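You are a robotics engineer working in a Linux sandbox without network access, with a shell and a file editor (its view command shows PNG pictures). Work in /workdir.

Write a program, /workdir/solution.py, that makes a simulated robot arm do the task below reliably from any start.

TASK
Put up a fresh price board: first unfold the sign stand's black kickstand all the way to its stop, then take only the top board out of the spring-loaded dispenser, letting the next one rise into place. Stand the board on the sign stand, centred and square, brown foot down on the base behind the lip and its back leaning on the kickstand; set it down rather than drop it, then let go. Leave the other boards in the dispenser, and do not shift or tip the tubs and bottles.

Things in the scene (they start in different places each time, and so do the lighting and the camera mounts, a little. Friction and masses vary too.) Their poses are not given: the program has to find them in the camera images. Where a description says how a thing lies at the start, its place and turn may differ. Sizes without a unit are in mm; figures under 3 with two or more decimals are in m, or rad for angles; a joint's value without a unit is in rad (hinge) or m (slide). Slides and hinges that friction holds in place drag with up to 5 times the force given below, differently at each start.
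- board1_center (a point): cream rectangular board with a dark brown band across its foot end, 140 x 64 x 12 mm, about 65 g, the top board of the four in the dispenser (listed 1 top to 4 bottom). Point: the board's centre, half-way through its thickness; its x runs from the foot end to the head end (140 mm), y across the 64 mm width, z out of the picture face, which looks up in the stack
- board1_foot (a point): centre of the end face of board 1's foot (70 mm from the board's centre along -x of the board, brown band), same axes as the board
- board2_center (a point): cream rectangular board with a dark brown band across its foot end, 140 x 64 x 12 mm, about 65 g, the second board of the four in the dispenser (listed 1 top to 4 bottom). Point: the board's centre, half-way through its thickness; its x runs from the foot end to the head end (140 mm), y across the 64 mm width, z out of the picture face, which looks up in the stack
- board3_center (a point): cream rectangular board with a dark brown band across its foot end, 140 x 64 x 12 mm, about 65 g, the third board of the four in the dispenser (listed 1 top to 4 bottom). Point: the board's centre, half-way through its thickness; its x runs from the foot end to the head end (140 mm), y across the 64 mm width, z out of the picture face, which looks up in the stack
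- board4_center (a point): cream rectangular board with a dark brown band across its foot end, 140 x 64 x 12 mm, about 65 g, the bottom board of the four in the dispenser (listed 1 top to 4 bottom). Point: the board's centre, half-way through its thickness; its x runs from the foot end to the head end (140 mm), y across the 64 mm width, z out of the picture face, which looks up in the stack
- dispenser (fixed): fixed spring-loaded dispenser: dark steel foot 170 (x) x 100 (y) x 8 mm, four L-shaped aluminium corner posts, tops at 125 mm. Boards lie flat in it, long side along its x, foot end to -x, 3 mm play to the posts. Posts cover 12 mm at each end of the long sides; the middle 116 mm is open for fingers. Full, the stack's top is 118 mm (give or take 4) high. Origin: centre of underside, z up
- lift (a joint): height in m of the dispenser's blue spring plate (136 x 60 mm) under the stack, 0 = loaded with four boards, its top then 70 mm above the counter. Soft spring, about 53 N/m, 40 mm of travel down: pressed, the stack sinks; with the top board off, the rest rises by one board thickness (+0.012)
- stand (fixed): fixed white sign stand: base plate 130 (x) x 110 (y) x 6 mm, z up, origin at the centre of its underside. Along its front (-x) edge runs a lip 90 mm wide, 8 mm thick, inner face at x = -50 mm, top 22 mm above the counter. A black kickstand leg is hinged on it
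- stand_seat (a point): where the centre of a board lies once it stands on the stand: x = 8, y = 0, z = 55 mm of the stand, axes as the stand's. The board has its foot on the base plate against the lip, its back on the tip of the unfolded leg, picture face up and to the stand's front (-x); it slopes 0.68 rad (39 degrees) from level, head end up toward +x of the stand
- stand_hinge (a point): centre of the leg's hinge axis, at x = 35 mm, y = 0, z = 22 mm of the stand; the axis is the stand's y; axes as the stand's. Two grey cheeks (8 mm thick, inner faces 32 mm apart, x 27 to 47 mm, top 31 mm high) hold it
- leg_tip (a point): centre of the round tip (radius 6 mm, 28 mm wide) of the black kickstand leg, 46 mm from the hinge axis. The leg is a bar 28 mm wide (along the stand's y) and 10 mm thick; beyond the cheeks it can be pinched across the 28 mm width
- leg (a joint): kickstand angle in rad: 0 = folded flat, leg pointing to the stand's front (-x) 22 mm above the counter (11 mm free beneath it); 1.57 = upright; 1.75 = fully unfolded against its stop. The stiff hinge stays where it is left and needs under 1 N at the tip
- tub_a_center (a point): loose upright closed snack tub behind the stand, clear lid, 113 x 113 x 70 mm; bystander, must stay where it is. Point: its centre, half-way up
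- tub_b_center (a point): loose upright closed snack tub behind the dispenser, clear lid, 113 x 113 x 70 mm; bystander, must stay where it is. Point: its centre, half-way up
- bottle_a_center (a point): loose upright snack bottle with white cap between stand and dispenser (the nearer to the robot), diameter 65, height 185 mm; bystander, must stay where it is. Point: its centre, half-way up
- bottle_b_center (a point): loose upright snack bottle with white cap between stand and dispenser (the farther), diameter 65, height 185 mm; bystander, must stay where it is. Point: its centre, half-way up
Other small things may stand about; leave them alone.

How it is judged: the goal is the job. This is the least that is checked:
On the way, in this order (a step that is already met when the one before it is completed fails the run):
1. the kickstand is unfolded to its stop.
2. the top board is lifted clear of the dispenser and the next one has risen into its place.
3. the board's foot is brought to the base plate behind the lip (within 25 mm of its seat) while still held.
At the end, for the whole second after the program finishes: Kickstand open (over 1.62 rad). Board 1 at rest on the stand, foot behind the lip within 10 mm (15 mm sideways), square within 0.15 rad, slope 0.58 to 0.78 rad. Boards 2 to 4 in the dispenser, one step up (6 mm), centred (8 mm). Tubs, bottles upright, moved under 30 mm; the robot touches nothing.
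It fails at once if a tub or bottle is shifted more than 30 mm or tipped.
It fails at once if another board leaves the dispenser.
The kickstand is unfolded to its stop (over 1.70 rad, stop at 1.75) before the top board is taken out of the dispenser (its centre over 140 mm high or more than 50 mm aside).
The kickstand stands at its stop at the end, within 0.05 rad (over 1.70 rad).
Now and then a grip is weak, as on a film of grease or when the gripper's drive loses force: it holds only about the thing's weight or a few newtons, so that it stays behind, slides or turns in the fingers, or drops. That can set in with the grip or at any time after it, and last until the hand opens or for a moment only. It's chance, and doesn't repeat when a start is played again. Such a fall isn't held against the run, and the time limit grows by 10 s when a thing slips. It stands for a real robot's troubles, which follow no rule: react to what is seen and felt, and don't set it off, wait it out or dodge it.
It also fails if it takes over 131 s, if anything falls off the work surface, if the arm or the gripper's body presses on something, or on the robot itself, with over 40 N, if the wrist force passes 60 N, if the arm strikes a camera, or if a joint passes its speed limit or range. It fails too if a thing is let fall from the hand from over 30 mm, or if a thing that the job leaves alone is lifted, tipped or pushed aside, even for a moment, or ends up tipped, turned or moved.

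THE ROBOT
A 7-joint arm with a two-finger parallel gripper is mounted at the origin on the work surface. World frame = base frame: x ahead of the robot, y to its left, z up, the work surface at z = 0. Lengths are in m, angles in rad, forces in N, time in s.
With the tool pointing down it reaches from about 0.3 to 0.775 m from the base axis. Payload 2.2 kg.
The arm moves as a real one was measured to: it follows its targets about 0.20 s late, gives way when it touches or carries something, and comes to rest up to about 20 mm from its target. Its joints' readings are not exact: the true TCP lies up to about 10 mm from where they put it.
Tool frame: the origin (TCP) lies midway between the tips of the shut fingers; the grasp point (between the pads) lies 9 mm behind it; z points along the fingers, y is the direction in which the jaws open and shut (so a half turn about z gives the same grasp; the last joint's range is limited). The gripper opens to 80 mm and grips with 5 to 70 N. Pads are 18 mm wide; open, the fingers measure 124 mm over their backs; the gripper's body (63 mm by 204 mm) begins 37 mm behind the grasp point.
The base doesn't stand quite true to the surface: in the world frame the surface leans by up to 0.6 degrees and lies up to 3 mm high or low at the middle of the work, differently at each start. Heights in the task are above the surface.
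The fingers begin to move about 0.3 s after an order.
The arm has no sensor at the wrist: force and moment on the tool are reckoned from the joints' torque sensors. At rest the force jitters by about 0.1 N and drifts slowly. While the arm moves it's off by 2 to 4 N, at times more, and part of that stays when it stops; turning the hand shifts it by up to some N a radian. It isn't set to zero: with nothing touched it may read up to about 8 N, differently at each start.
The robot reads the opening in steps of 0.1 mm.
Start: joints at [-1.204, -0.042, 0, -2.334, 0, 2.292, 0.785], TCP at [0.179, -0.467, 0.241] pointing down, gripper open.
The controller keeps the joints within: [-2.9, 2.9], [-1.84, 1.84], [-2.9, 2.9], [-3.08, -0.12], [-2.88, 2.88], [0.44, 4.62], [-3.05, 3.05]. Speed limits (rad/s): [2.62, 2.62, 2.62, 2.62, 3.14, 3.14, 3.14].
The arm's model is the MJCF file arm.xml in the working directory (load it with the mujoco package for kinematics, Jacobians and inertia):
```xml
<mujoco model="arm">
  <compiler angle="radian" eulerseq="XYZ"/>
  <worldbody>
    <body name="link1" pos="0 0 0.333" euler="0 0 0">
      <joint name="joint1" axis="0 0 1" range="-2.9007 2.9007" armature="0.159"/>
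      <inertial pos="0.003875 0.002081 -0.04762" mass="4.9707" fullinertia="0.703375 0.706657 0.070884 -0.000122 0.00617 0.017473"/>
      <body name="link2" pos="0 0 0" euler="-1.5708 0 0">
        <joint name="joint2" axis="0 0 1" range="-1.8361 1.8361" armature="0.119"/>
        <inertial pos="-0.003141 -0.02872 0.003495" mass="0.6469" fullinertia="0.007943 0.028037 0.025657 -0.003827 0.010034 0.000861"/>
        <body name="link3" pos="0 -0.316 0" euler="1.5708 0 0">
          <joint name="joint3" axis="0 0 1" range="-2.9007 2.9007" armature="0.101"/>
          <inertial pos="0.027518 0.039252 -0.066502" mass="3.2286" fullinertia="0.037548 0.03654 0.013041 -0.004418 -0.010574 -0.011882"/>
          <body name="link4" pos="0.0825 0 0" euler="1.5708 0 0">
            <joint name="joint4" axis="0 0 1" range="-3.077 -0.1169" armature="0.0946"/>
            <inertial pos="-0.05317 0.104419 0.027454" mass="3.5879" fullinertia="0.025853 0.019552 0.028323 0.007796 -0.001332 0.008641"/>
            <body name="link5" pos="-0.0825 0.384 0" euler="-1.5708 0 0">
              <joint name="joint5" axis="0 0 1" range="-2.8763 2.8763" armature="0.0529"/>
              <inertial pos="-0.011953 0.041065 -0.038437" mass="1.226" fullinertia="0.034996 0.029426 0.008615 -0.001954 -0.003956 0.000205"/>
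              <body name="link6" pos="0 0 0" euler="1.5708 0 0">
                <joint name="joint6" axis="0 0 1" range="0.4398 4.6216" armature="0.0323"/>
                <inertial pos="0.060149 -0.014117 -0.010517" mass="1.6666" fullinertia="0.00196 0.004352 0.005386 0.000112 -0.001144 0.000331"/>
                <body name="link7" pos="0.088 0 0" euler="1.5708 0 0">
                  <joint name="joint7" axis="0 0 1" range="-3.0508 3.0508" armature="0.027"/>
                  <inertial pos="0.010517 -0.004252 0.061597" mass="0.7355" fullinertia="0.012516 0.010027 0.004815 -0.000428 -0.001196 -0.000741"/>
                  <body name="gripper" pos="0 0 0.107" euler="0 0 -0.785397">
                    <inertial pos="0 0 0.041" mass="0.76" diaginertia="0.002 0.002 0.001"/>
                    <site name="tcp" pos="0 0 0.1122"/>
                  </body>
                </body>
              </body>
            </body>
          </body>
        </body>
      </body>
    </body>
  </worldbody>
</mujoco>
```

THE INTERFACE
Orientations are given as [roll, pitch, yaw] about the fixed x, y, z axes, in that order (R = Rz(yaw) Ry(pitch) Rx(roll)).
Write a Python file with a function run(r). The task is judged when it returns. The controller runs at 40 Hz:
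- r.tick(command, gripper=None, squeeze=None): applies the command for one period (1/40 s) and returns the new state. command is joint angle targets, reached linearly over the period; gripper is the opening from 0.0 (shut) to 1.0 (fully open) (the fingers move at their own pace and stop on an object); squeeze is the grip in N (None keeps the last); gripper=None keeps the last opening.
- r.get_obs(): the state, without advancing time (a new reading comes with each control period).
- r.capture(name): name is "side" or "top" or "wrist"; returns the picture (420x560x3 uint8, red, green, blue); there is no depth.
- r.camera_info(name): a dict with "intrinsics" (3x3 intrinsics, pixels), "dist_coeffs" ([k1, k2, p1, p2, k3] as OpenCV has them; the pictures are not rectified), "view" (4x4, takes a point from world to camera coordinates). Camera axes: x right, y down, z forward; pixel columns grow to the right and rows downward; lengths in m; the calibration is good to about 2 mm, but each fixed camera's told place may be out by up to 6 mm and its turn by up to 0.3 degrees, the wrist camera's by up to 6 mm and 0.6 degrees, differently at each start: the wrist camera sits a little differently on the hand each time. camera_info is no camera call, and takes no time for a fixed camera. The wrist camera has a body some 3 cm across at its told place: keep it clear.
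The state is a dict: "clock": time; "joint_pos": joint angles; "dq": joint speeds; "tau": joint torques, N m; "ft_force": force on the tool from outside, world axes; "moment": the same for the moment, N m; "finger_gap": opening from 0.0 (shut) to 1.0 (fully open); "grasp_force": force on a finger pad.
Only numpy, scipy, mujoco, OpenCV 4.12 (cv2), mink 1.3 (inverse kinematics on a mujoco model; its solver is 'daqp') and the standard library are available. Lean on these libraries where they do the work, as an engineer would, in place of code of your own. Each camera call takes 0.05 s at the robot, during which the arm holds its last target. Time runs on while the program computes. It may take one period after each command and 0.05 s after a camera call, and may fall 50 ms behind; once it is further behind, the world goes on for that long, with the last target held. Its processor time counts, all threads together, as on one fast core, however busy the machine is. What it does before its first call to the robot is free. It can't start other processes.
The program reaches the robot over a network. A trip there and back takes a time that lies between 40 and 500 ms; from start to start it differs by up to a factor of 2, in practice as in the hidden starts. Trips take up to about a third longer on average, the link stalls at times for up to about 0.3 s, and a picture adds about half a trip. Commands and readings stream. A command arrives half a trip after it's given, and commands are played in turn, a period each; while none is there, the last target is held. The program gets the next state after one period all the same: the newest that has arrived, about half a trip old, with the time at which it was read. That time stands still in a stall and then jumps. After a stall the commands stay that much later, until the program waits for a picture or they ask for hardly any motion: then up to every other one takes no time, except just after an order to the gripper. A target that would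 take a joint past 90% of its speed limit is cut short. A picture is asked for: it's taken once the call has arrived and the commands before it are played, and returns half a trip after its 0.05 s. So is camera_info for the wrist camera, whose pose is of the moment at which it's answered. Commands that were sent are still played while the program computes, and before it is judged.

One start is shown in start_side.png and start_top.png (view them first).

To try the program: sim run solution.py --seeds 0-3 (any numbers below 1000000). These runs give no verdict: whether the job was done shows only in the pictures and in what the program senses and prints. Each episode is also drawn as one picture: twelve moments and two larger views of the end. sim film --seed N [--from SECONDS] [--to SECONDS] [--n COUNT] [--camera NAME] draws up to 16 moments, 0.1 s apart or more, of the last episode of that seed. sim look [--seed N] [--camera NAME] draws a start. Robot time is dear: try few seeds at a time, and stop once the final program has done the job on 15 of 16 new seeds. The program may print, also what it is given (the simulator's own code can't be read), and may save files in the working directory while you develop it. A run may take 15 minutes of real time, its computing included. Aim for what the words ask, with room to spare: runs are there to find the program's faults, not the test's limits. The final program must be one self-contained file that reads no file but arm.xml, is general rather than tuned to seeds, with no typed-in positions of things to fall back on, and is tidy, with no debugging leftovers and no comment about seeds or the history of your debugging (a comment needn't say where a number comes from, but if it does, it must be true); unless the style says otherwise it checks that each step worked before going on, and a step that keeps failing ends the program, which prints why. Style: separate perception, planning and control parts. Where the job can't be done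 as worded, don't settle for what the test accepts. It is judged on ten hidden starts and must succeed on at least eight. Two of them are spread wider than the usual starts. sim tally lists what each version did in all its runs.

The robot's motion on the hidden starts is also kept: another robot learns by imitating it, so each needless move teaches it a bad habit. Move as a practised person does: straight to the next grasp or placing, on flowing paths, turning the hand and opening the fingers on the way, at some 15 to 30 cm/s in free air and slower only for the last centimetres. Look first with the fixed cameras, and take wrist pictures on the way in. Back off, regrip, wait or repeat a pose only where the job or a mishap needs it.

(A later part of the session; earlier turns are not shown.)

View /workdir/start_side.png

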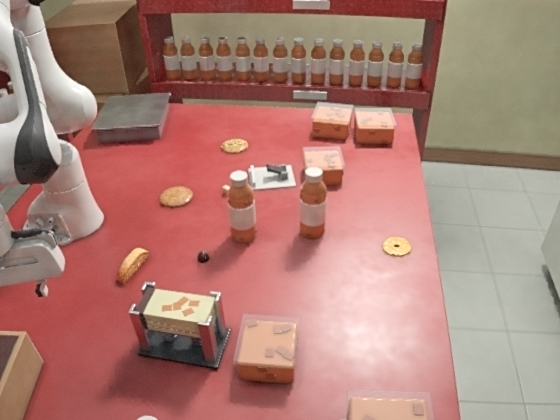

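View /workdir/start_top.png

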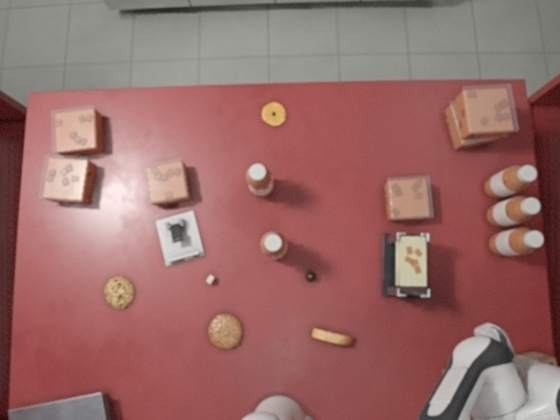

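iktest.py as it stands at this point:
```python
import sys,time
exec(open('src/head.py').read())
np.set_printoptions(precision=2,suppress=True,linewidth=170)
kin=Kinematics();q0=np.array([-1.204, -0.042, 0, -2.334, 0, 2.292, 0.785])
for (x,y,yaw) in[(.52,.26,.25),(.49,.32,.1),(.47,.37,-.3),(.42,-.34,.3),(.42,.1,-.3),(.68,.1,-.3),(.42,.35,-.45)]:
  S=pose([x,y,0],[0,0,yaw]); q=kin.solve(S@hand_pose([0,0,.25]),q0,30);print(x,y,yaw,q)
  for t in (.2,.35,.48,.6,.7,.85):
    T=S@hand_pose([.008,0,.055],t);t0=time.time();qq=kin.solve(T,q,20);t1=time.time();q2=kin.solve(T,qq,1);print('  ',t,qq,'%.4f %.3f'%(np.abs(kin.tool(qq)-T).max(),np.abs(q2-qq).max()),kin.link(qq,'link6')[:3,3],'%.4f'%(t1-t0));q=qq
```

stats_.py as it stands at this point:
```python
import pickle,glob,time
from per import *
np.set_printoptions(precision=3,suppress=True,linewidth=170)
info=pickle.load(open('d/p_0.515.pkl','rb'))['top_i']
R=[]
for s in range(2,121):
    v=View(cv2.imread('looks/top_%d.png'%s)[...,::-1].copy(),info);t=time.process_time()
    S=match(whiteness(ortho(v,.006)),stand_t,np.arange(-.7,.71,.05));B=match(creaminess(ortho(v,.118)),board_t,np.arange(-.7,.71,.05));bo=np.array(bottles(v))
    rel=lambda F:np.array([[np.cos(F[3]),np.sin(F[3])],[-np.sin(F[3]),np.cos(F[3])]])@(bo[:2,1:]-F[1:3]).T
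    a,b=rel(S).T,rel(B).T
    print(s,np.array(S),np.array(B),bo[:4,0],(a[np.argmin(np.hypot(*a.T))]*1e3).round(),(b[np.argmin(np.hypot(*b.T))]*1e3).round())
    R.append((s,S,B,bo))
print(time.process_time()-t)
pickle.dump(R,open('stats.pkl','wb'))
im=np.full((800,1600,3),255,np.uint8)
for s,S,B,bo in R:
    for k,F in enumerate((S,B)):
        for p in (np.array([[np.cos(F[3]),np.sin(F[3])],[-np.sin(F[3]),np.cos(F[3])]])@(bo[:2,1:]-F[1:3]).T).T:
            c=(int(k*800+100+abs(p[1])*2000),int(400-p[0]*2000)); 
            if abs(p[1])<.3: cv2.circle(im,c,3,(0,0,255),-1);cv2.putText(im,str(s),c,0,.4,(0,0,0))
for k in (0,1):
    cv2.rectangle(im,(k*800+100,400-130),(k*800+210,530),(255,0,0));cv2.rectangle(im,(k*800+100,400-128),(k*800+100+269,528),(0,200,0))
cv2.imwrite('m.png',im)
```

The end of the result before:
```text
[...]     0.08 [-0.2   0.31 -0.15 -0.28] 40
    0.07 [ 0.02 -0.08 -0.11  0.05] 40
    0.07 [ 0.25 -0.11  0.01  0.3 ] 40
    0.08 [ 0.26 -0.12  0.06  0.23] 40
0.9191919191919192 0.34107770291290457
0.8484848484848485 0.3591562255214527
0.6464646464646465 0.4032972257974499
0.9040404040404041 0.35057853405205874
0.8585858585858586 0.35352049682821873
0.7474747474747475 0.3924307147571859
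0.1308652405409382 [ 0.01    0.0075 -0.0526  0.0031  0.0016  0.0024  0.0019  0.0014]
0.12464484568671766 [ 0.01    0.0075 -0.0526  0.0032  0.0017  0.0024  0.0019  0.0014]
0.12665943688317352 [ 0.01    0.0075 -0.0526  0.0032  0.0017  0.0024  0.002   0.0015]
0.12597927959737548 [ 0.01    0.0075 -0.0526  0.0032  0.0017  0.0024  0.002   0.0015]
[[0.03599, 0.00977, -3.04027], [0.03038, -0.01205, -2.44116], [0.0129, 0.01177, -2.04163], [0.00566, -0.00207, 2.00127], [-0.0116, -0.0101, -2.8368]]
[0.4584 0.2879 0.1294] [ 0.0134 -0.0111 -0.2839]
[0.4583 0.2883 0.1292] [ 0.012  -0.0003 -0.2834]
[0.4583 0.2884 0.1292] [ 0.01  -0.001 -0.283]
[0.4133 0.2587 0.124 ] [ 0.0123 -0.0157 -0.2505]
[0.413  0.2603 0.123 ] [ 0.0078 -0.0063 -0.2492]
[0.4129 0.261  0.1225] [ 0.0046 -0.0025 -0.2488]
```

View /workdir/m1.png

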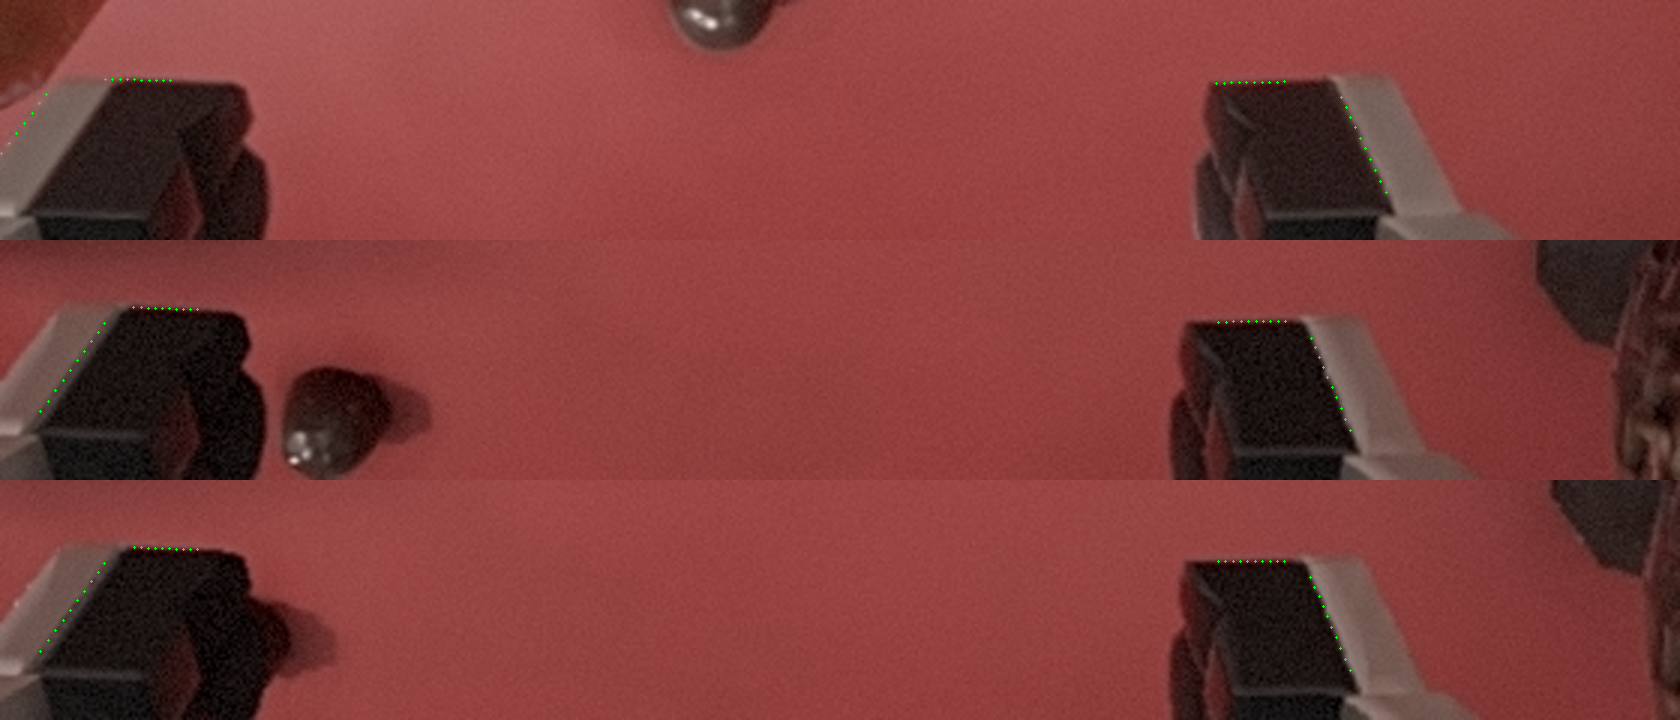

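```bash
cd /workdir; cat > src/perception.py <<'E'

# ======================================================================== perception

RED, WHITE, BLACK = (170, 80, 85), (205, 200, 200), (55, 52, 52)
CREAM, ORANGE, BROWN, PEACH = (205, 195, 155), (195, 125, 85), (85, 60, 55), (205, 150, 115)

# The picture on a board: five raised 20 x 15 mm tiles (x, y, height over the face, turn).
TILES = [(0.03599, 0.00977, 0.0032, 0.1013), (0.03038, -0.01205, 0.0017, 0.7004),
         (0.01290, 0.01177, 0.0024, 1.1000), (0.00566, -0.00207, 0.0020, 2.0013),
         (-0.01160, -0.01010, 0.0015, 0.3048)]
TILE_HALF = np.array([0.010, 0.0075])
BAND_EDGE = -0.0526


class View:
    """A picture, and the projection of points (given in some frame) into it."""

    def __init__(self, image, info, to_camera):
        self.image, self.to_camera = image, to_camera
        self.green = image[..., 1].astype(np.float32)
        self.focal, self.centre = np.diag(info["intrinsics"])[:2], info["intrinsics"][:2, 2]
        self.radial = np.r_[1, np.asarray(info["dist_coeffs"])[[0, 1, 4]]][::-1]
        self.eye = inv(to_camera)[:3, 3]

    def project(self, points):
        p = apply(self.to_camera, points)
        xy = p[..., :2] / np.maximum(p[..., 2:], 1e-3)
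        r2 = np.minimum((xy * xy).sum(-1, keepdims=True), 1.0)
        return xy * np.polyval(self.radial, r2) * self.focal + self.centre

    def shows(self, pixels):
        return ((pixels > 3) & (pixels < np.array(self.green.shape[::-1]) - 4)).all(-1)

    def sample(self, pixels, colour=False):
        return cv2.remap(self.image if colour else self.green, pixels.astype(np.float32), None,
                         cv2.INTER_LINEAR, borderMode=cv2.BORDER_REPLICATE)


# ---- coarse search: a level slice of the picture is matched with a sketch of the thing

def patch(x, y, half):
    return np.minimum(half[0] - np.abs(x), half[1] - np.abs(y))


def stand_sketch(x, y):
    return [(patch(x, y, (0.065, 0.055)), WHITE), (patch(x - 0.017, y, (0.024, 0.016)), BLACK)]


def board_sketch(x, y):
    layers = [(patch(x, y, BOARD_HALF), BROWN), (patch(x - 0.0087, y, (0.0613, 0.032)), CREAM)]
    for cx, cy, _, turn in TILES:
        c, s = np.cos(turn), np.sin(turn)
        layers.append((patch(c * (x - cx) + s * (y - cy), c * (y - cy) - s * (x - cx), TILE_HALF), ORANGE))
    return layers


def tub_sketch(x, y):
    return [(patch(x, y, (0.053, 0.053)), PEACH)]


def cap_sketch(x, y):
    return [(0.028 - np.hypot(x, y), ORANGE), (0.020 - np.hypot(x, y), WHITE)]


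def match_map(view, sketch, size, height, centre, extent, yaws, cell):
    """Best correlation and yaw of the sketch for each point of a level grid, and the grid."""
    n = round(size / cell)
    axes = [c + cell * np.arange(-round(e / cell) - n, round(e / cell) + n + 1) for c, e in zip(centre, extent)]
    grid = np.stack(np.meshgrid(*axes, [height], indexing="ij"), -1)[:, :, 0]
    level = view.sample(view.project(grid), colour=True)
    x, y = cell * np.mgrid[-n:n + 1, -n:n + 1]
    scores = []
    for yaw in yaws:
        template = np.full(x.shape + (3,), RED, float)
        for depth, colour in sketch(np.cos(yaw) * x + np.sin(yaw) * y, np.cos(yaw) * y - np.sin(yaw) * x):
            template += np.clip(depth / cell + 0.5, 0, 1)[..., None] * (colour - template)
        scores.append(cv2.matchTemplate(level, template.astype(np.uint8), cv2.TM_CCOEFF_NORMED))
    return np.max(scores, 0), np.asarray(yaws)[np.argmax(scores, 0)], grid[n:-n, n:-n]


def best_match(*args):
    score, yaw, grid = match_map(*args)
    best = np.unravel_index(score.argmax(), score.shape)
    return pose(grid[best], (0, 0, yaw[best])), score[best]


def match_near(view, sketch, size, guess, height, reach=0.03):
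    yaws = yaw_of(guess) + np.linspace(-0.12, 0.12, 7)
    return best_match(view, sketch, size, height, guess[:2, 3], (reach, reach), yaws, 0.002)[0]


# ---- fine fit: edges of a model are laid on brightness steps in the picture

def edge_points(segments, spacing):
    """Points and directions along segments. Seen from the camera, the brighter side is on the left."""
    points, directions = [], []
    for a, b in np.asarray(segments, float):
        length = np.linalg.norm(b - a)
        along = np.linspace(0.0012, length - 0.0012, max(2, round(length / spacing)))
        points.append(a + along[:, None] * (b - a) / length)
        directions.append(np.tile((b - a) / length, (len(along), 1)))
    return np.vstack(points), np.vstack(directions)


def edge_pixels(view, points, directions):
    """Pixels of edge points, and unit normals toward the brighter side."""
    pixels = view.project(points)
    tangent = view.project(points + 1e-4 * directions) - pixels
    tangent /= np.linalg.norm(tangent, axis=-1, keepdims=True) + 1e-12
    return pixels, tangent[..., ::-1] * [1, -1]


def edge_contrast(view, points, directions, offset):
    """Mean relative brightness step over each row of edge points."""
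    pixels, normals = edge_pixels(view, points, directions)
    bright, dark = view.sample(pixels + offset * normals), view.sample(pixels - offset * normals)
    return ((bright - dark) / (bright + dark + 30) * view.shows(pixels)).mean(-1)


def nearest_steps(view, points, directions, reach):
    """The strongest brightness step within reach of each edge point, to a fraction of a pixel."""
    pixels, normals = edge_pixels(view, points, directions)
    across = np.arange(-reach - 1.5, reach + 1.6, 0.5)
    rays = pixels[:, None] + across[:, None] * normals[:, None]
    sideways = normals[:, None, ::-1] * [1, -1]
    profile = np.mean([view.sample(rays + k * sideways) for k in (-1.5, 0, 1.5)], 0)
    step, level, across = profile[:, 4:] - profile[:, :-4], profile[:, 4:] + profile[:, :-4], across[2:-2]
    rows = np.arange(len(pixels))
    peak = (step * np.exp(-0.5 * (across / reach) ** 2))[:, 1:-1].argmax(1) + 1
    a, b, c = (step[rows, peak + k] for k in (-1, 0, 1))
    offset = across[peak] + 0.5 * np.clip(0.5 * (a - c) / np.minimum(a - 2 * b + c, -1e-3), -1, 1)
    found = (b > 0.05 * (level[rows, peak] + 30)) & view.shows(pixels)
    return pixels + offset[:, None] * normals, normals, found


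def fit_edges(view, guess, edges, spread, reaches=(8, 4, 2.5)):
    """Refine a pose, whose six components are known to about `spread`.

    Returns it with the share of the edge points in view that then lie on a step.
    """
    points, directions = edges
    spread, x = np.asarray(spread), np.zeros(6)

    def place(x):
        return guess @ pose(*np.split(x * spread, 2))

    def misfit(x):
        return ((view.project(apply(place(x), points)) - steps) * normals).sum(1)[found]

    for reach in reaches:
        T = place(x)
        steps, normals, found = nearest_steps(view, apply(T, points), directions @ T[:3, :3].T, reach)
        x = least_squares(lambda x: np.r_[misfit(x), 0.5 * x], x, loss="cauchy", f_scale=reach / 5,
                          max_nfev=10, xtol=1e-3, ftol=1e-3).x
    in_view = view.shows(view.project(apply(place(x), points))).sum()
    return place(x), (np.abs(misfit(x)) < 1.2).sum() / max(in_view, len(points) / 2)


def stand_edges(eye):
    """Outline of the base plate (and lip) as seen from a point of the stand's frame."""
    back, left, right, front = (0.0 if side_seen else 0.006 for side_seen in
                                (eye[0] > 0.065, eye[1] > 0.055, eye[1] < -0.055, eye[0] < -0.065))
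    x, z = (-0.058, 0.022) if eye[0] > -0.065 + 0.44 * eye[2] else (-0.065, front)
    return edge_points([[(0.065, -0.055, back), (0.065, 0.055, back)],
                        [(0.065, 0.055, left), (-0.065, 0.055, left)],
                        [(-0.065, -0.055, right), (0.065, -0.055, right)],
                        [(-0.065, 0.055, front), (-0.065, 0.046, front)],
                        [(x, 0.045, z), (x, -0.045, z)],
                        [(-0.065, -0.046, front), (-0.065, -0.055, front)]], 0.004)


def board_edges():
    """Outline of the cream face and of the tiles, in the frame of the board's centre."""
    x, y, z = BOARD_HALF
    face = edge_points([[(x, -0.018, z), (x, 0.018, z)], [(0.055, y, z), (-0.05, y, z)],
                        [(BAND_EDGE, y, z), (BAND_EDGE, -y, z)], [(-0.05, -y, z), (0.055, -y, z)]], 0.003)
    sides = []
    for cx, cy, height, turn in TILES:
        corners = np.array([(1, 1, 0), (1, -1, 0), (-1, -1, 0), (-1, 1, 0)]) * [*TILE_HALF, 0]
        corners = apply(pose((cx, cy, z + height), (0, 0, turn)), corners)
        sides += zip(corners, np.roll(corners, -1, 0))
    points, directions = edge_points(sides, 0.003)
    outside = points + 0.0015 * np.cross([0, 0, 1], directions)
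    free = np.max([depth for depth, _ in board_sketch(*outside.T[:2])[2:]], 0) < 0
    return np.r_[face[0], points[free]], np.r_[face[1], directions[free]]


BOARD_EDGES = board_edges()


def finger_edges(gap):
    """Tip and back of both black pads as the wrist camera sees them, in the tool's frame."""
    x, back, tip = 0.009, gap / 2 + 0.0091, -0.004
    right = np.array([[(x, back - 0.008, tip), (x, back - 0.0005, tip)],
                      [(x, back, tip - 0.001), (x, back, tip - 0.013)]])
    return edge_points(np.r_[right, right[:, ::-1] * [1, -1, 1]], 0.001)


# ---- what the job asks of the cameras

@dataclass
class Scene:
    stand: np.ndarray
    dispenser: np.ndarray
    bottles: list
    tubs: list


WORK_CENTRE, WORK_EXTENT = (0.55, 0.0), (0.28, 0.48)


def find_bottles(top):
    """Axes of the bottles: white caps with an orange shoulder under them."""
    height = BOTTLE_HEIGHT - 0.005
    score, _, grid = match_map(top, cap_sketch, 0.032, height, WORK_CENTRE, WORK_EXTENT, [0.0], 0.003)
    around = np.linspace(0, 2 * np.pi, 24, endpoint=False)
    ring = np.c_[np.cos(around), np.sin(around), np.zeros(24)]
    bottles = []
    while score.max() > 0.5:
        cap = grid[np.unravel_index(score.argmax(), score.shape)]
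        score[np.linalg.norm(grid - cap, axis=-1) < 0.04] = 0
        lid, shoulder = top.sample(top.project(cap + np.array([0.012 * ring, 0.027 * ring - [0, 0, 0.045]])), True)
        white = lid.min(1) > 0.8 * lid.max(1)
        orange = (shoulder[:, 1] > 1.12 * shoulder[:, 2]) & (shoulder[:, 0] > 1.2 * shoulder[:, 1])
        if white.mean() > 0.9 and orange.mean() > 0.2:
            bottles.append(best_match(top, cap_sketch, 0.032, height, cap[:2], (0.004, 0.004), [0.0], 0.001)[0][:2, 3])
    return bottles


def survey(top):
    """Find everything in the overhead picture."""
    def find(name, sketch, height):
        guess, score = best_match(top, sketch, 0.085, height, WORK_CENTRE, WORK_EXTENT, np.linspace(-0.9, 0.9, 13), 0.005)
        if score < 0.45:
            raise Failure(f"the {name} is not to be seen from above")
        return shifted(match_near(top, sketch, 0.08, guess, height, 0.006), (0, 0, -height))

    stand, dispenser = find("stand", stand_sketch, 0.006), find("dispenser", board_sketch, STACK_TOP)
    tubs = [best_match(top, tub_sketch, 0.08, TUB_HEIGHT, apply(thing, (0.17, 0, 0))[:2], (0.07, 0.09),
                       np.linspace(-0.7, 0.7, 8), 0.004)[0] for thing in (stand, dispenser)]
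    bottles = find_bottles(top)
    if len(bottles) < 2:
        raise Failure("the two bottles are not both to be seen from above")
    return Scene(stand, dispenser, bottles, [shifted(tub, (0, 0, -TUB_HEIGHT)) for tub in tubs])


def locate_fingers(view, gap):
    """Where the hand really is in a view set up with the told camera mount, and how well it fits."""
    points, directions = edges = finger_edges(gap)
    steps = np.linspace(-0.009, 0.009, 19)
    shifts = np.array(list(product(steps, steps, steps)))
    best = shifts[edge_contrast(view, points[::3] + shifts[:, None], directions[::3], 3.0).argmax()]
    return fit_edges(view, pose(best), edges, [0.004] * 3 + [0.002] * 3, (4, 2.5))


def locate_stand(view, guess):
    coarse = shifted(match_near(view, stand_sketch, 0.075, guess, guess[2, 3] + 0.006), (0, 0, -0.006))
    edges = stand_edges(apply(inv(coarse), view.eye))
    return fit_edges(view, coarse, edges, [0.01] * 3 + [0.004, 0.004, 0.05], (14, 7, 4, 2.5))


def leg_angle(view, stand):
    """The angle at which the outline of the leg's free end fits the picture best."""
    angles = np.arange(-0.05, 1.9, 0.005)
    eye, flat = apply(inv(stand), view.eye), np.array([1, 0, 1])
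    tips = np.array([leg_point(angle) for angle in angles])
    sight = (tips - eye) * flat
    outward = np.cross([0, 1, 0], sight) / np.linalg.norm(sight, axis=1, keepdims=True)
    outward *= np.sign(((tips - HINGE) * outward).sum(1, keepdims=True))
    sideways = np.linspace(-0.011, 0.011, 12)[:, None] * [0, 1, 0]
    points = [(tips + LEG_TIP_RADIUS * outward)[:, None] + sideways]
    normals = [np.broadcast_to(outward[:, None], points[0].shape)]
    for side in ([0, 1, 0], [0, -1, 0]):
        reach = np.linspace(0.7, 1.0, 4)[:, None] * (tips - HINGE)[:, None]
        points.append(HINGE + reach + 0.004 * outward[:, None] + LEG_WIDTH / 2 * np.array(side))
        normals.append(np.broadcast_to(side, points[-1].shape))
    points, normals = np.concatenate(points, 1), np.concatenate(normals, 1)
    directions = np.cross(points - eye, normals)
    score = edge_contrast(view, apply(stand, points), directions @ stand[:3, :3].T, 1.2)
    return angles[gaussian_filter1d(score, 1.5).argmax()]


def locate_flat_board(view, guess):
    """Pose of a board that lies about level, within some centimetres of the guess."""
    face = guess[2, 3] + BOARD_HALF[2]
    coarse = shifted(match_near(view, board_sketch, 0.06, guess, face), (0, 0, -BOARD_HALF[2]))
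    return fit_edges(view, coarse, BOARD_EDGES, [0.01] * 3 + [0.02, 0.02, 0.05], (10, 5, 2.5))

E
cat > tp.py <<'E'
import pickle,glob,time
exec(open('src/head.py').read()+open('src/perception.py').read())
np.set_printoptions(precision=4,suppress=True,linewidth=170)
kin=Kinematics()
if __name__=='__main__':
  for f in sorted(glob.glob('d/p_*'))+sorted(glob.glob('d/c_*')):
    D=pickle.load(open(f,'rb')); X=D['wrist_i']['view']@kin.tool(D['obs']['joint_pos'])
    t=time.process_time();sc=survey(View(D['top'],D['top_i'],D['top_i']['view']));print(f,time.process_time()-t,sc.bottles,sc.stand[:3,3],sc.dispenser[:3,3])
    for q in D['pics']:
        o=q[3] if 'p_' in f else q[2];t=time.process_time()
        F,s=locate_fingers(View(q[1],D['wrist_i'],X),o['finger_gap']*.08);t1=time.process_time()
        v=View(q[1],D['wrist_i'],X@F@inv(kin.tool(o['joint_pos'])))
        if q[0]=='b': T,s2=locate_flat_board(v,shifted(sc.dispenser,(0,0,.112)));a=0
        else: T,s2=locate_stand(v,sc.stand);a=leg_angle(v,T)
        print(q[0],F[:3,3],round(s,2),T[:3,3],turn_of(T),round(s2,2),round(a,3),'%.3f %.3f'%(t1-t,time.process_time()-t1))
  info=pickle.load(open('d/p_0.515.pkl','rb'))['top_i'];R={s:(S,B,bo) for s,S,B,bo in pickle.load(open('stats.pkl','rb'))};out={};tiles=[]
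  for s in range(2,121):
    v=View(cv2.imread('looks/top_%d.png'%s)[...,::-1].copy(),info,info['view'])
    try: sc=survey(v)
    except Failure as e: print(s,e);continue
    out[s]=sc;S,B,bo=R[s]
    e=(np.hypot(*(sc.stand[:2,3]-S[1:3])),np.hypot(*(sc.dispenser[:2,3]-B[1:3])),max(min(np.hypot(*(b-bo[:2,1:]).T)) for b in sc.bottles))
    if max(e)>.008 or len(sc.bottles)!=2 or abs(yaw_of(sc.stand)-S[3])>.07 or s<8:
        print(s,np.array(e),len(sc.bottles));im=v.image[...,::-1].copy()
        for T,h in[(sc.stand,(.065,.055,.006)),(sc.dispenser,(.07,.032,.118))]+[(t,(.0565,.0565,.07)) for t in sc.tubs]:
            cv2.polylines(im,[v.project(apply(T,np.array([(1,1,1),(1,-1,1),(-1,-1,1),(-1,1,1)])*h)).round().astype(np.int32)],True,(0,255,0))
        for b in sc.bottles: cv2.circle(im,tuple(v.project([*b,.185]).round().astype(int).tolist()),3,(255,0,0),-1)
        tiles.append(im[90:350,80:500])
  pickle.dump(out,open('scenes.pkl','wb'))
  tiles=(tiles+[tiles[0]*0]*3)[:(len(tiles)+3)//4*4][:24];cv2.imwrite('m.png',np.vstack([np.hstack(tiles[i:i+4]) for i in range(0,len(tiles),4)]))
E
OMP_NUM_THREADS=1 OPENBLAS_NUM_THREADS=1 python tp.py
```

View /workdir/m.png

```text
d/p_0.515.pkl 0.16359015300000002 [array([0.486, 0.019]), array([0.704, 0.055])] [ 0.515 -0.107  0.   ] [0.463 0.295 0.   ]
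s [-0.0025  0.0027 -0.0022] 1.0 [ 0.5115 -0.1124  0.0083] [ 0.0013 -0.0146  0.1399] 1.0 0.055 0.028 0.028
s [-0.0024  0.0026 -0.0023] 1.0 [ 0.5122 -0.1106  0.0074] [ 0.0055 -0.0029  0.1373] 0.99 0.11 0.025 0.028
s [-0.0024  0.0027 -0.0023] 1.0 [ 0.5128 -0.1103  0.0072] [0.0029 0.0002 0.1419] 0.98 0.13 0.024 0.027
s [-0.0024  0.0028 -0.0023] 1.0 [ 0.5135 -0.1084  0.0072] [ 0.0013 -0.0017  0.1457] 1.0 0.25 0.024 0.025
b [-0.0022  0.0026 -0.0025] 1.0 [0.4612 0.2899 0.1208] [ 0.0085 -0.0153 -0.2895] 1.0 0 0.024 0.023
b [-0.0024  0.0026 -0.0023] 1.0 [0.461  0.2899 0.1207] [ 0.0058 -0.0026 -0.2839] 0.95 0 0.025 0.023
b [-0.0024  0.0026 -0.0023] 1.0 [0.4394 0.2967 0.1206] [-0.0067  0.0005 -0.2842] 0.31 0 0.024 0.024
b [-0.0021  0.0027 -0.0026] 0.98 [0.4896 0.3256 0.1078] [ 0.0007  0.0211 -0.2052] 0.03 0 0.022 0.028
d/p_0.539.pkl 0.15571457899999985 [array([0.664, 0.024]), array([0.507, 0.034])] [ 0.538 -0.285  0.   ] [0.418 0.265 0.   ]
s [-0.0045  0.0014  0.0009] 1.0 [ 0.5314 -0.2934  0.0052] [-0.003  -0.0206 -0.2641] 1.0 0.085 0.025 0.026
s [-0.0044  0.0013  0.0008] 1.0 [ 0.5324 -0.2906  0.004 ] [ 0.0013 -0.0098 -0.2678] 0.98 0.205 0.023 0.026
s [-0.0037  0.001   0.    ] 1.0 [ 0.5321 -0.291   0.0031] [-0.0013 -0.0037 -0.2637] 0.98 0.265 0.026 0.027
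s [-0.0038  0.001   0.0001] 1.0 [ 0.5333 -0.2903  0.0031] [-0.0017 -0.0012 -0.259 ] 1.0 0.34 0.025 0.026
b [-0.0043  0.0013  0.0007] 0.98 [0.4182 0.2605 0.1185] [ 0.0143 -0.0182 -0.2508] 1.0 0 0.023 0.022
b [-0.0042  0.0012  0.0005] 0.95 [0.4174 0.2607 0.1174] [ 0.006  -0.007  -0.2417] 1.0 0 0.023 0.023
b [-0.004   0.0011  0.0002] 0.95 [0.4171 0.2613 0.1167] [ 0.0067 -0.0055 -0.2421] 1.0 0 0.023 0.023
b [-0.0042  0.001   0.0006] 1.0 [0.4174 0.2612 0.117 ] [ 0.0065 -0.0068 -0.2475] 0.95 0 0.024 0.025
d/c_0.528.pkl 0.17389933699999993 [array([0.664, 0.024]), array([0.507, 0.034])] [ 0.538 -0.285  0.   ] [0.418 0.265 0.   ]
tilt [-0.0037  0.0009  0.0001] 1.0 [ 0.5362 -0.2871  0.0031] [ 0.0006 -0.0039 -0.2622] 1.0 0.32 0.026 0.030
v [-0.0045  0.0014  0.0009] 1.0 [ 0.533  -0.2907  0.0042] [-0.0109  0.0027 -0.2608] 1.0 0.305 0.026 0.028
yaw [-0.0038  0.001   0.0001] 1.0 [ 0.5327 -0.2923  0.0031] [ 0.0002 -0.0046 -0.2616] 1.0 0.36 0.024 0.026
yaw [-0.0039  0.0011  0.0003] 1.0 [ 0.5318 -0.2907  0.0034] [-0.0167  0.0023 -0.2629] 1.0 0.345 0.024 0.030
tilt [-0.0037  0.0009  0.0001] 1.0 [ 0.5337 -0.2887 -0.0003] [ 0.001   0.0052 -0.2607] 1.0 0.3 0.026 0.026
v [-0.0046  0.0014  0.0011] 1.0 [ 0.5328 -0.2912  0.0036] [-0.0057 -0.0034 -0.2593] 0.98 0.275 0.027 0.028
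low [-0.0037  0.001   0.    ] 0.98 [ 0.5329 -0.2893  0.0027] [-0.0013 -0.0037 -0.2651] 0.89 0.07 0.026 0.030
touch [-0.0039  0.0011  0.0003] 1.0 [ 0.5326 -0.2893  0.0026] [-0.0001  0.0007 -0.2581] 0.81 1.815 0.027 0.033
v [-0.0044  0.0014  0.0008] 1.0 [ 0.5326 -0.2903  0.0032] [-0.0018 -0.0027 -0.2602] 0.98 0.275 0.026 0.030
2 [0.     0.0032 0.0022] 2
3 [0.001  0.001  0.0022] 2
4 [0.    0.002 0.002] 2
5 [0.0014 0.0028 0.0032] 2
6 [0.     0.0022 0.0036] 2
7 [0.     0.002  0.0032] 2
13 [0.8136 0.     0.0036] 2
24 [0.0022 0.0022 0.5148] 3
27 [0.     0.0022 0.1581] 2
43 [0.0032 0.002  0.2287] 2
44 [0.002  0.     0.4636] 3
45 [0.001  0.003  0.1609] 3
48 [0.0014 0.0032 0.476 ] 3
49 [0.     0.0028 0.145 ] 3
58 [0.0036 0.     0.1746] 2
68 [0.3251 0.002  0.0022] 2
77 [0.001  0.001  0.1163] 2
78 [0.002  0.002  0.4826] 3
79 the two bottles are not both to be seen from above
83 [0.002 0.004 0.2  ] 2
84 the two bottles are not both to be seen from above
89 [0.0032 0.     0.5942] 2
95 [0.0028 0.0032 0.1581] 2
96 [0.0032 0.8325 0.0022] 2
106 [0.     0.001  0.2152] 2
108 [0.001  0.0036 0.2554] 2
113 [0.0014 0.001  0.1214] 3
114 [0.     0.0022 0.195 ] 2
115 [0.0022 0.0022 0.1552] 2
```

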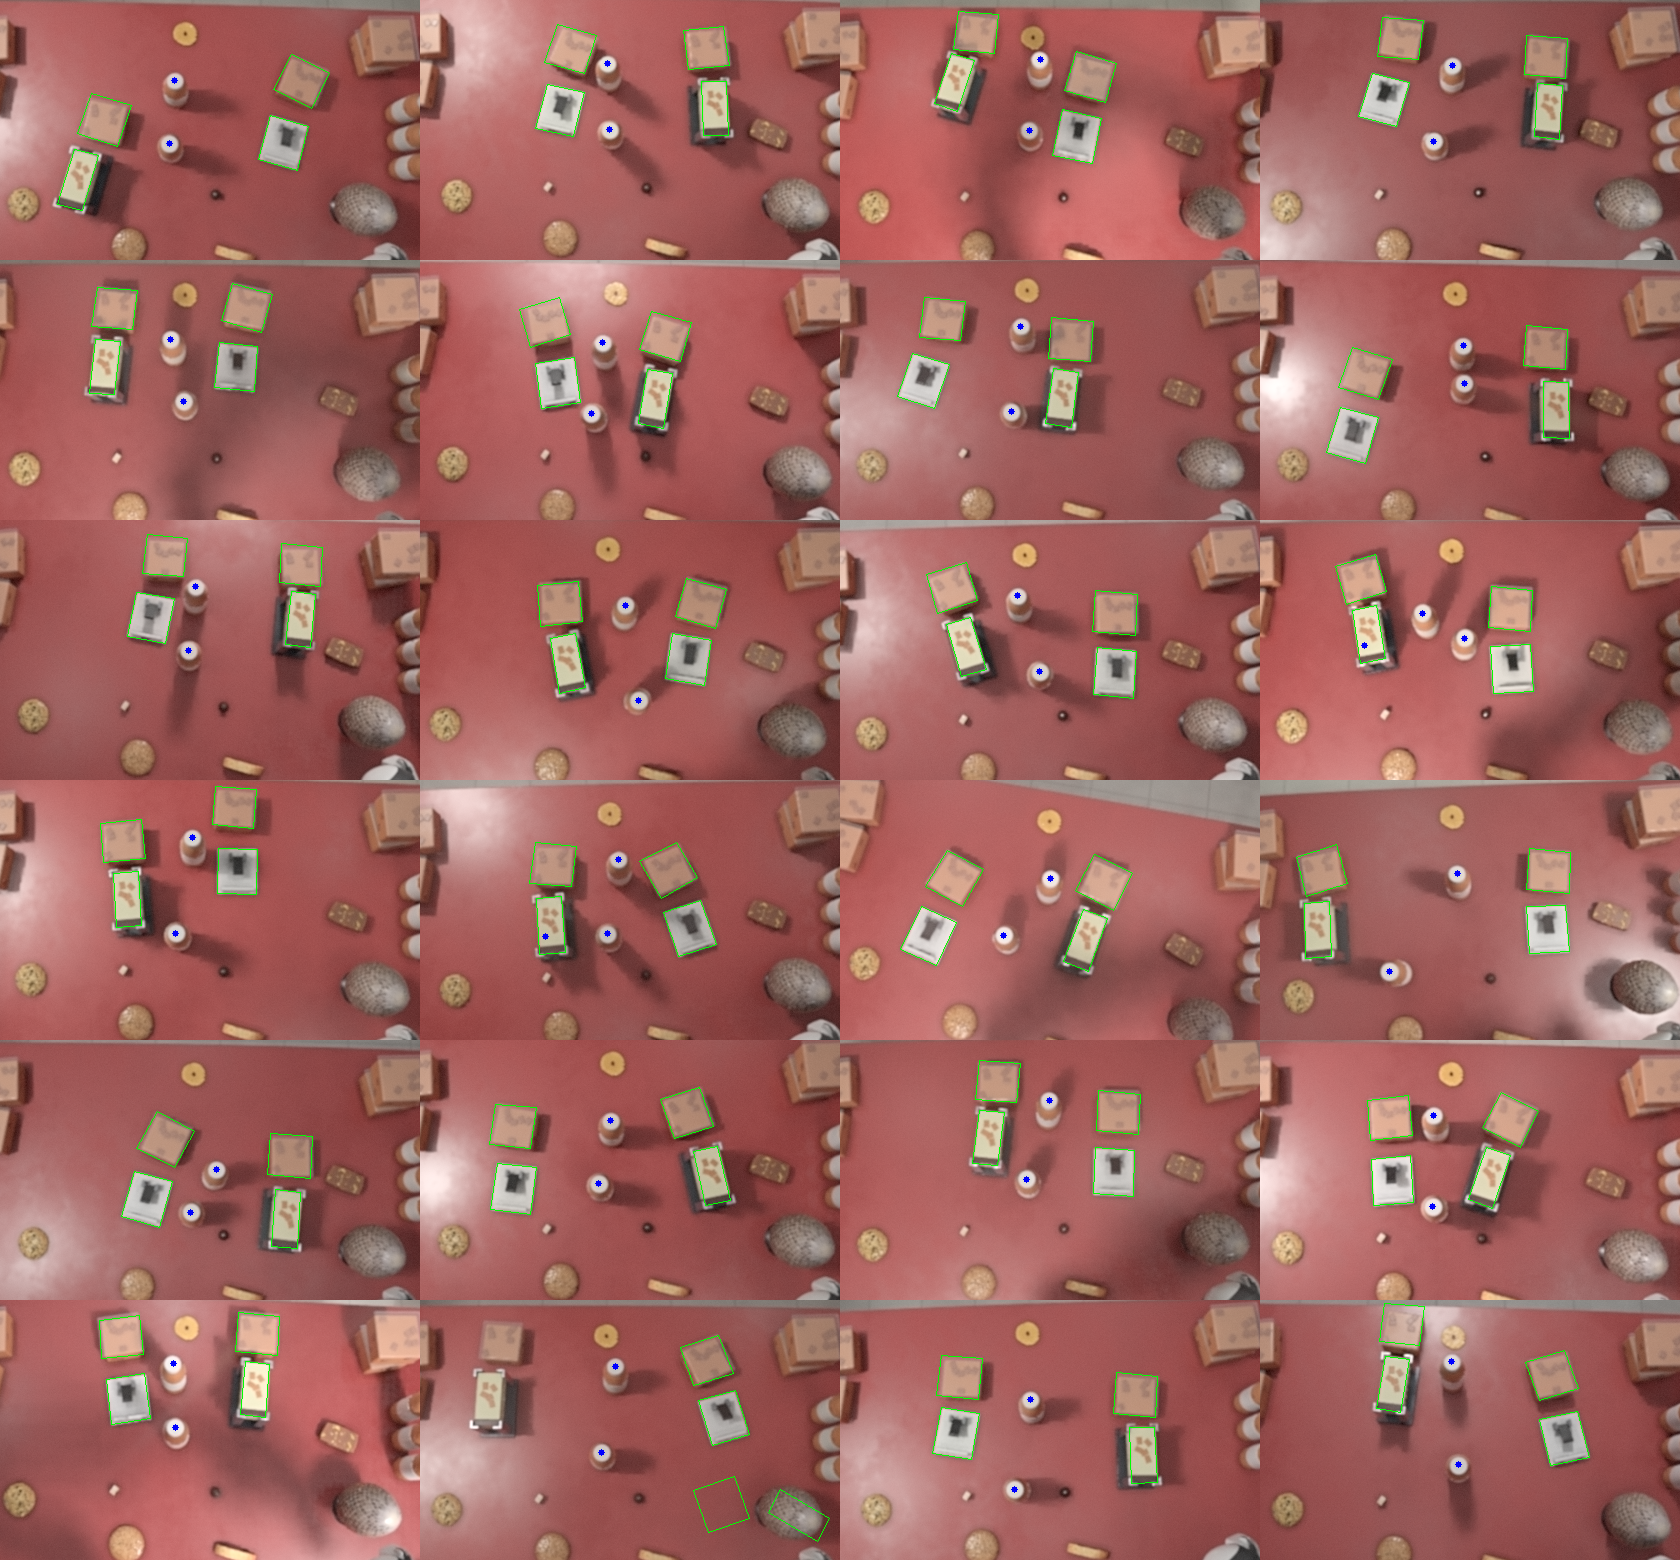

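```bash
cd /workdir; python - <<'E'
s=open('src/perception.py').read()
s=s.replace('''def match_map(''','''def tints(colours):
    """Two hue channels, which shadows leave alone, and a subdued brightness channel."""
    r, g, b = np.moveaxis(np.log(colours.astype(np.float32) + 15), -1, 0)
    return np.stack([g - r, 1.5 * (b - g), 0.35 * g], -1)


def match_map(''')
s=s.replace("level = view.sample(view.project(grid), colour=True)","level = tints(view.sample(view.project(grid), colour=True))").replace("template.astype(np.uint8)","tints(template)")
s=s.replace("peak = (step * np.exp(","peak = (step / (level + 30) * np.exp(")
s=s.replace("white = lid.min(1) > 0.8 * lid.max(1)","white = (lid.min(1) > 0.8 * lid.max(1)) & (lid[:, 2] > 0.9 * lid[:, 1])")
s=s.replace("        if white.mean()","        DBG.append((sc0,white.mean(),orange.mean(),*cap[:2]))\n        if white.mean()").replace("        cap = grid","        sc0=score.max()\n        cap = grid").replace("    bottles = []\n","    bottles = []\n")
s=s.replace("        if score < 0.45","        DBG2.append(score)\n        if score < 0.45")
open('src/perception.py','w').write(s)
s=open('tp.py').read().replace("kin=Kinematics()","kin=Kinematics();DBG=[];DBG2=[]").replace(" or s<8","")
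s+='''  D=np.array(DBG);D=D[D[:,1]>.7];print(np.histogram2d(D[:,0],D[:,2],[np.arange(.5,1.01,.05),np.arange(-.001,1.1,.1)])[0].astype(int));print(np.sort(DBG2)[:10])
'''
open('tp.py','w').write(s)
E
export OMP_NUM_THREADS=1 OPENBLAS_NUM_THREADS=1; python tp.py
```

```text
d/p_0.515.pkl 0.18257602999999994 [array([0.484, 0.017]), array([0.701, 0.054])] [ 0.515 -0.105  0.   ] [0.463 0.293 0.   ]
s [-0.0025  0.0027 -0.0022] 1.0 [ 0.5116 -0.1127  0.0086] [ 0.0013 -0.0131  0.1397] 1.0 0.055 0.028 0.028
s [-0.0024  0.0026 -0.0023] 1.0 [ 0.5123 -0.1106  0.0075] [ 0.0033 -0.002   0.1372] 0.98 0.11 0.027 0.030
s [-0.0024  0.0027 -0.0023] 1.0 [ 0.5128 -0.1103  0.0073] [0.0021 0.0005 0.1408] 0.98 0.13 0.028 0.030
s [-0.0024  0.0028 -0.0023] 1.0 [ 0.5136 -0.1086  0.0074] [ 0.0012 -0.0017  0.1455] 1.0 0.25 0.028 0.031
b [-0.0022  0.0026 -0.0025] 0.98 [0.4612 0.2899 0.1209] [ 0.0081 -0.0157 -0.2898] 1.0 0 0.028 0.028
b [-0.0024  0.0026 -0.0023] 1.0 [0.461  0.2899 0.1207] [ 0.0056 -0.0023 -0.2836] 0.95 0 0.028 0.026
b [-0.0024  0.0026 -0.0023] 1.0 [0.4612 0.2903 0.1207] [ 0.0041 -0.0032 -0.2836] 0.91 0 0.028 0.025
b [-0.0021  0.0027 -0.0027] 0.98 [0.4609 0.2906 0.1204] [ 0.0088 -0.003  -0.2829] 0.9 0 0.025 0.027
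d/p_0.539.pkl 0.18422031100000003 [array([0.504, 0.034]), array([0.661, 0.024])] [ 0.538 -0.283  0.   ] [0.42  0.262 0.   ]
s [-0.0045  0.0014  0.0009] 1.0 [ 0.5314 -0.2934  0.0055] [-0.0029 -0.0223 -0.2643] 1.0 0.08 0.030 0.033
s [-0.0044  0.0013  0.0008] 1.0 [ 0.5325 -0.2906  0.0041] [ 0.0004 -0.0075 -0.2676] 0.98 0.205 0.029 0.033
s [-0.0049  0.0013  0.0013] 1.0 [ 0.5333 -0.2914  0.0046] [-0.0022 -0.0032 -0.2606] 0.98 0.26 0.029 0.031
s [-0.0046  0.0013  0.001 ] 1.0 [ 0.5338 -0.2901  0.0043] [-0.0005 -0.0008 -0.2587] 1.0 0.34 0.027 0.031
b [-0.0044  0.0013  0.0007] 1.0 [0.4183 0.2604 0.1187] [ 0.014  -0.0189 -0.2507] 1.0 0 0.029 0.026
b [-0.0042  0.0012  0.0005] 0.98 [0.4176 0.2613 0.1174] [ 0.0139 -0.0085 -0.2493] 1.0 0 0.029 0.028
b [-0.004   0.0011  0.0003] 0.98 [0.4172 0.2613 0.1168] [ 0.0058 -0.006  -0.2419] 1.0 0 0.026 0.032
b [-0.0043  0.001   0.0006] 1.0 [0.4175 0.2612 0.1171] [ 0.0058 -0.0076 -0.248 ] 0.95 0 0.030 0.031
d/c_0.528.pkl 0.18878580199999995 [array([0.504, 0.034]), array([0.661, 0.024])] [ 0.538 -0.283  0.   ] [0.42  0.262 0.   ]
tilt [-0.0046  0.0013  0.0011] 1.0 [ 0.5363 -0.2883  0.0045] [-0.0013 -0.0031 -0.2585] 1.0 0.32 0.031 0.032
v [-0.0045  0.0014  0.0009] 1.0 [ 0.533  -0.2908  0.0044] [-0.0111  0.0022 -0.2604] 1.0 0.335 0.031 0.035
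yaw [-0.0038  0.001   0.0001] 1.0 [ 0.5327 -0.2923  0.0031] [ 0.0003 -0.0044 -0.2614] 1.0 0.36 0.029 0.030
yaw [-0.004   0.0011  0.0002] 1.0 [ 0.5318 -0.2908  0.0034] [-0.0135  0.0019 -0.2627] 1.0 0.35 0.029 0.033
tilt [-0.0038  0.0009  0.0002] 1.0 [ 0.5332 -0.2902  0.    ] [-0.0057  0.0067 -0.2605] 1.0 0.3 0.029 0.032
v [-0.0047  0.0014  0.0011] 1.0 [ 0.5328 -0.2912  0.0037] [-0.0064 -0.0035 -0.2592] 0.98 0.275 0.030 0.031
low [-0.0046  0.0014  0.001 ] 1.0 [ 0.5337 -0.2896  0.0035] [-0.0014 -0.0041 -0.2589] 0.9 1.515 0.031 0.034
touch [-0.0039  0.001   0.0003] 1.0 [ 0.5326 -0.2893  0.0026] [-0.0001  0.0007 -0.2583] 0.81 1.815 0.028 0.039
v [-0.0045  0.0014  0.0008] 1.0 [ 0.5326 -0.2903  0.0033] [-0.0015 -0.0031 -0.2601] 0.98 0.275 0.031 0.033
13 [0.8111 0.     0.0028] 2
27 [0.     0.0014 0.1552] 2
43 [0.0014 0.0022 0.2286] 2
47 [0.0014 0.2688 0.001 ] 2
58 [0.0028 0.002  0.1749] 2
68 [0.3236 0.003  0.0032] 2
71 the two bottles are not both to be seen from above
77 [0.001  0.001  0.1158] 2
79 the two bottles are not both to be seen from above
83 [0.     0.002  0.2016] 2
84 the two bottles are not both to be seen from above
89 [0.0032 0.002  0.5924] 2
91 [0.0014 0.7093 0.0041] 2
95 [0.001  0.0014 0.1552] 2
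106 [0.001  0.001  0.2124] 2
108 [0.001  0.003  0.2514] 2
109 the two bottles are not both to be seen from above
114 [0.     0.0022 0.1971] 2
115 [0.001  0.001  0.1514] 2
[[ 8  0  0  0  0  1  0  0  0  0  0]
 [ 5  0  0  0  0  0  1  1  0  0  0]
 [ 1  0  0  0  0  1  3  1  0  0  0]
 [ 1  0  0  1  2 31 54  0  0  0  0]
 [ 1  0  3  5 18 34 15  0  0  0  0]
 [ 3  0  2 11 14 27 10  1  0  0  0]
 [ 0  0  1  2  1  0  0  0  0  0  0]
 [ 0  0  0  0  0  0  0  0  0  0  0]
 [ 0  0  0  0  0  0  0  0  0  0  0]
 [ 0  0  0  0  0  0  0  0  0  0  0]]
[0.6424 0.6454 0.6511 0.6517 0.668  0.6686 0.6706 0.6709 0.6725 0.6742]
```

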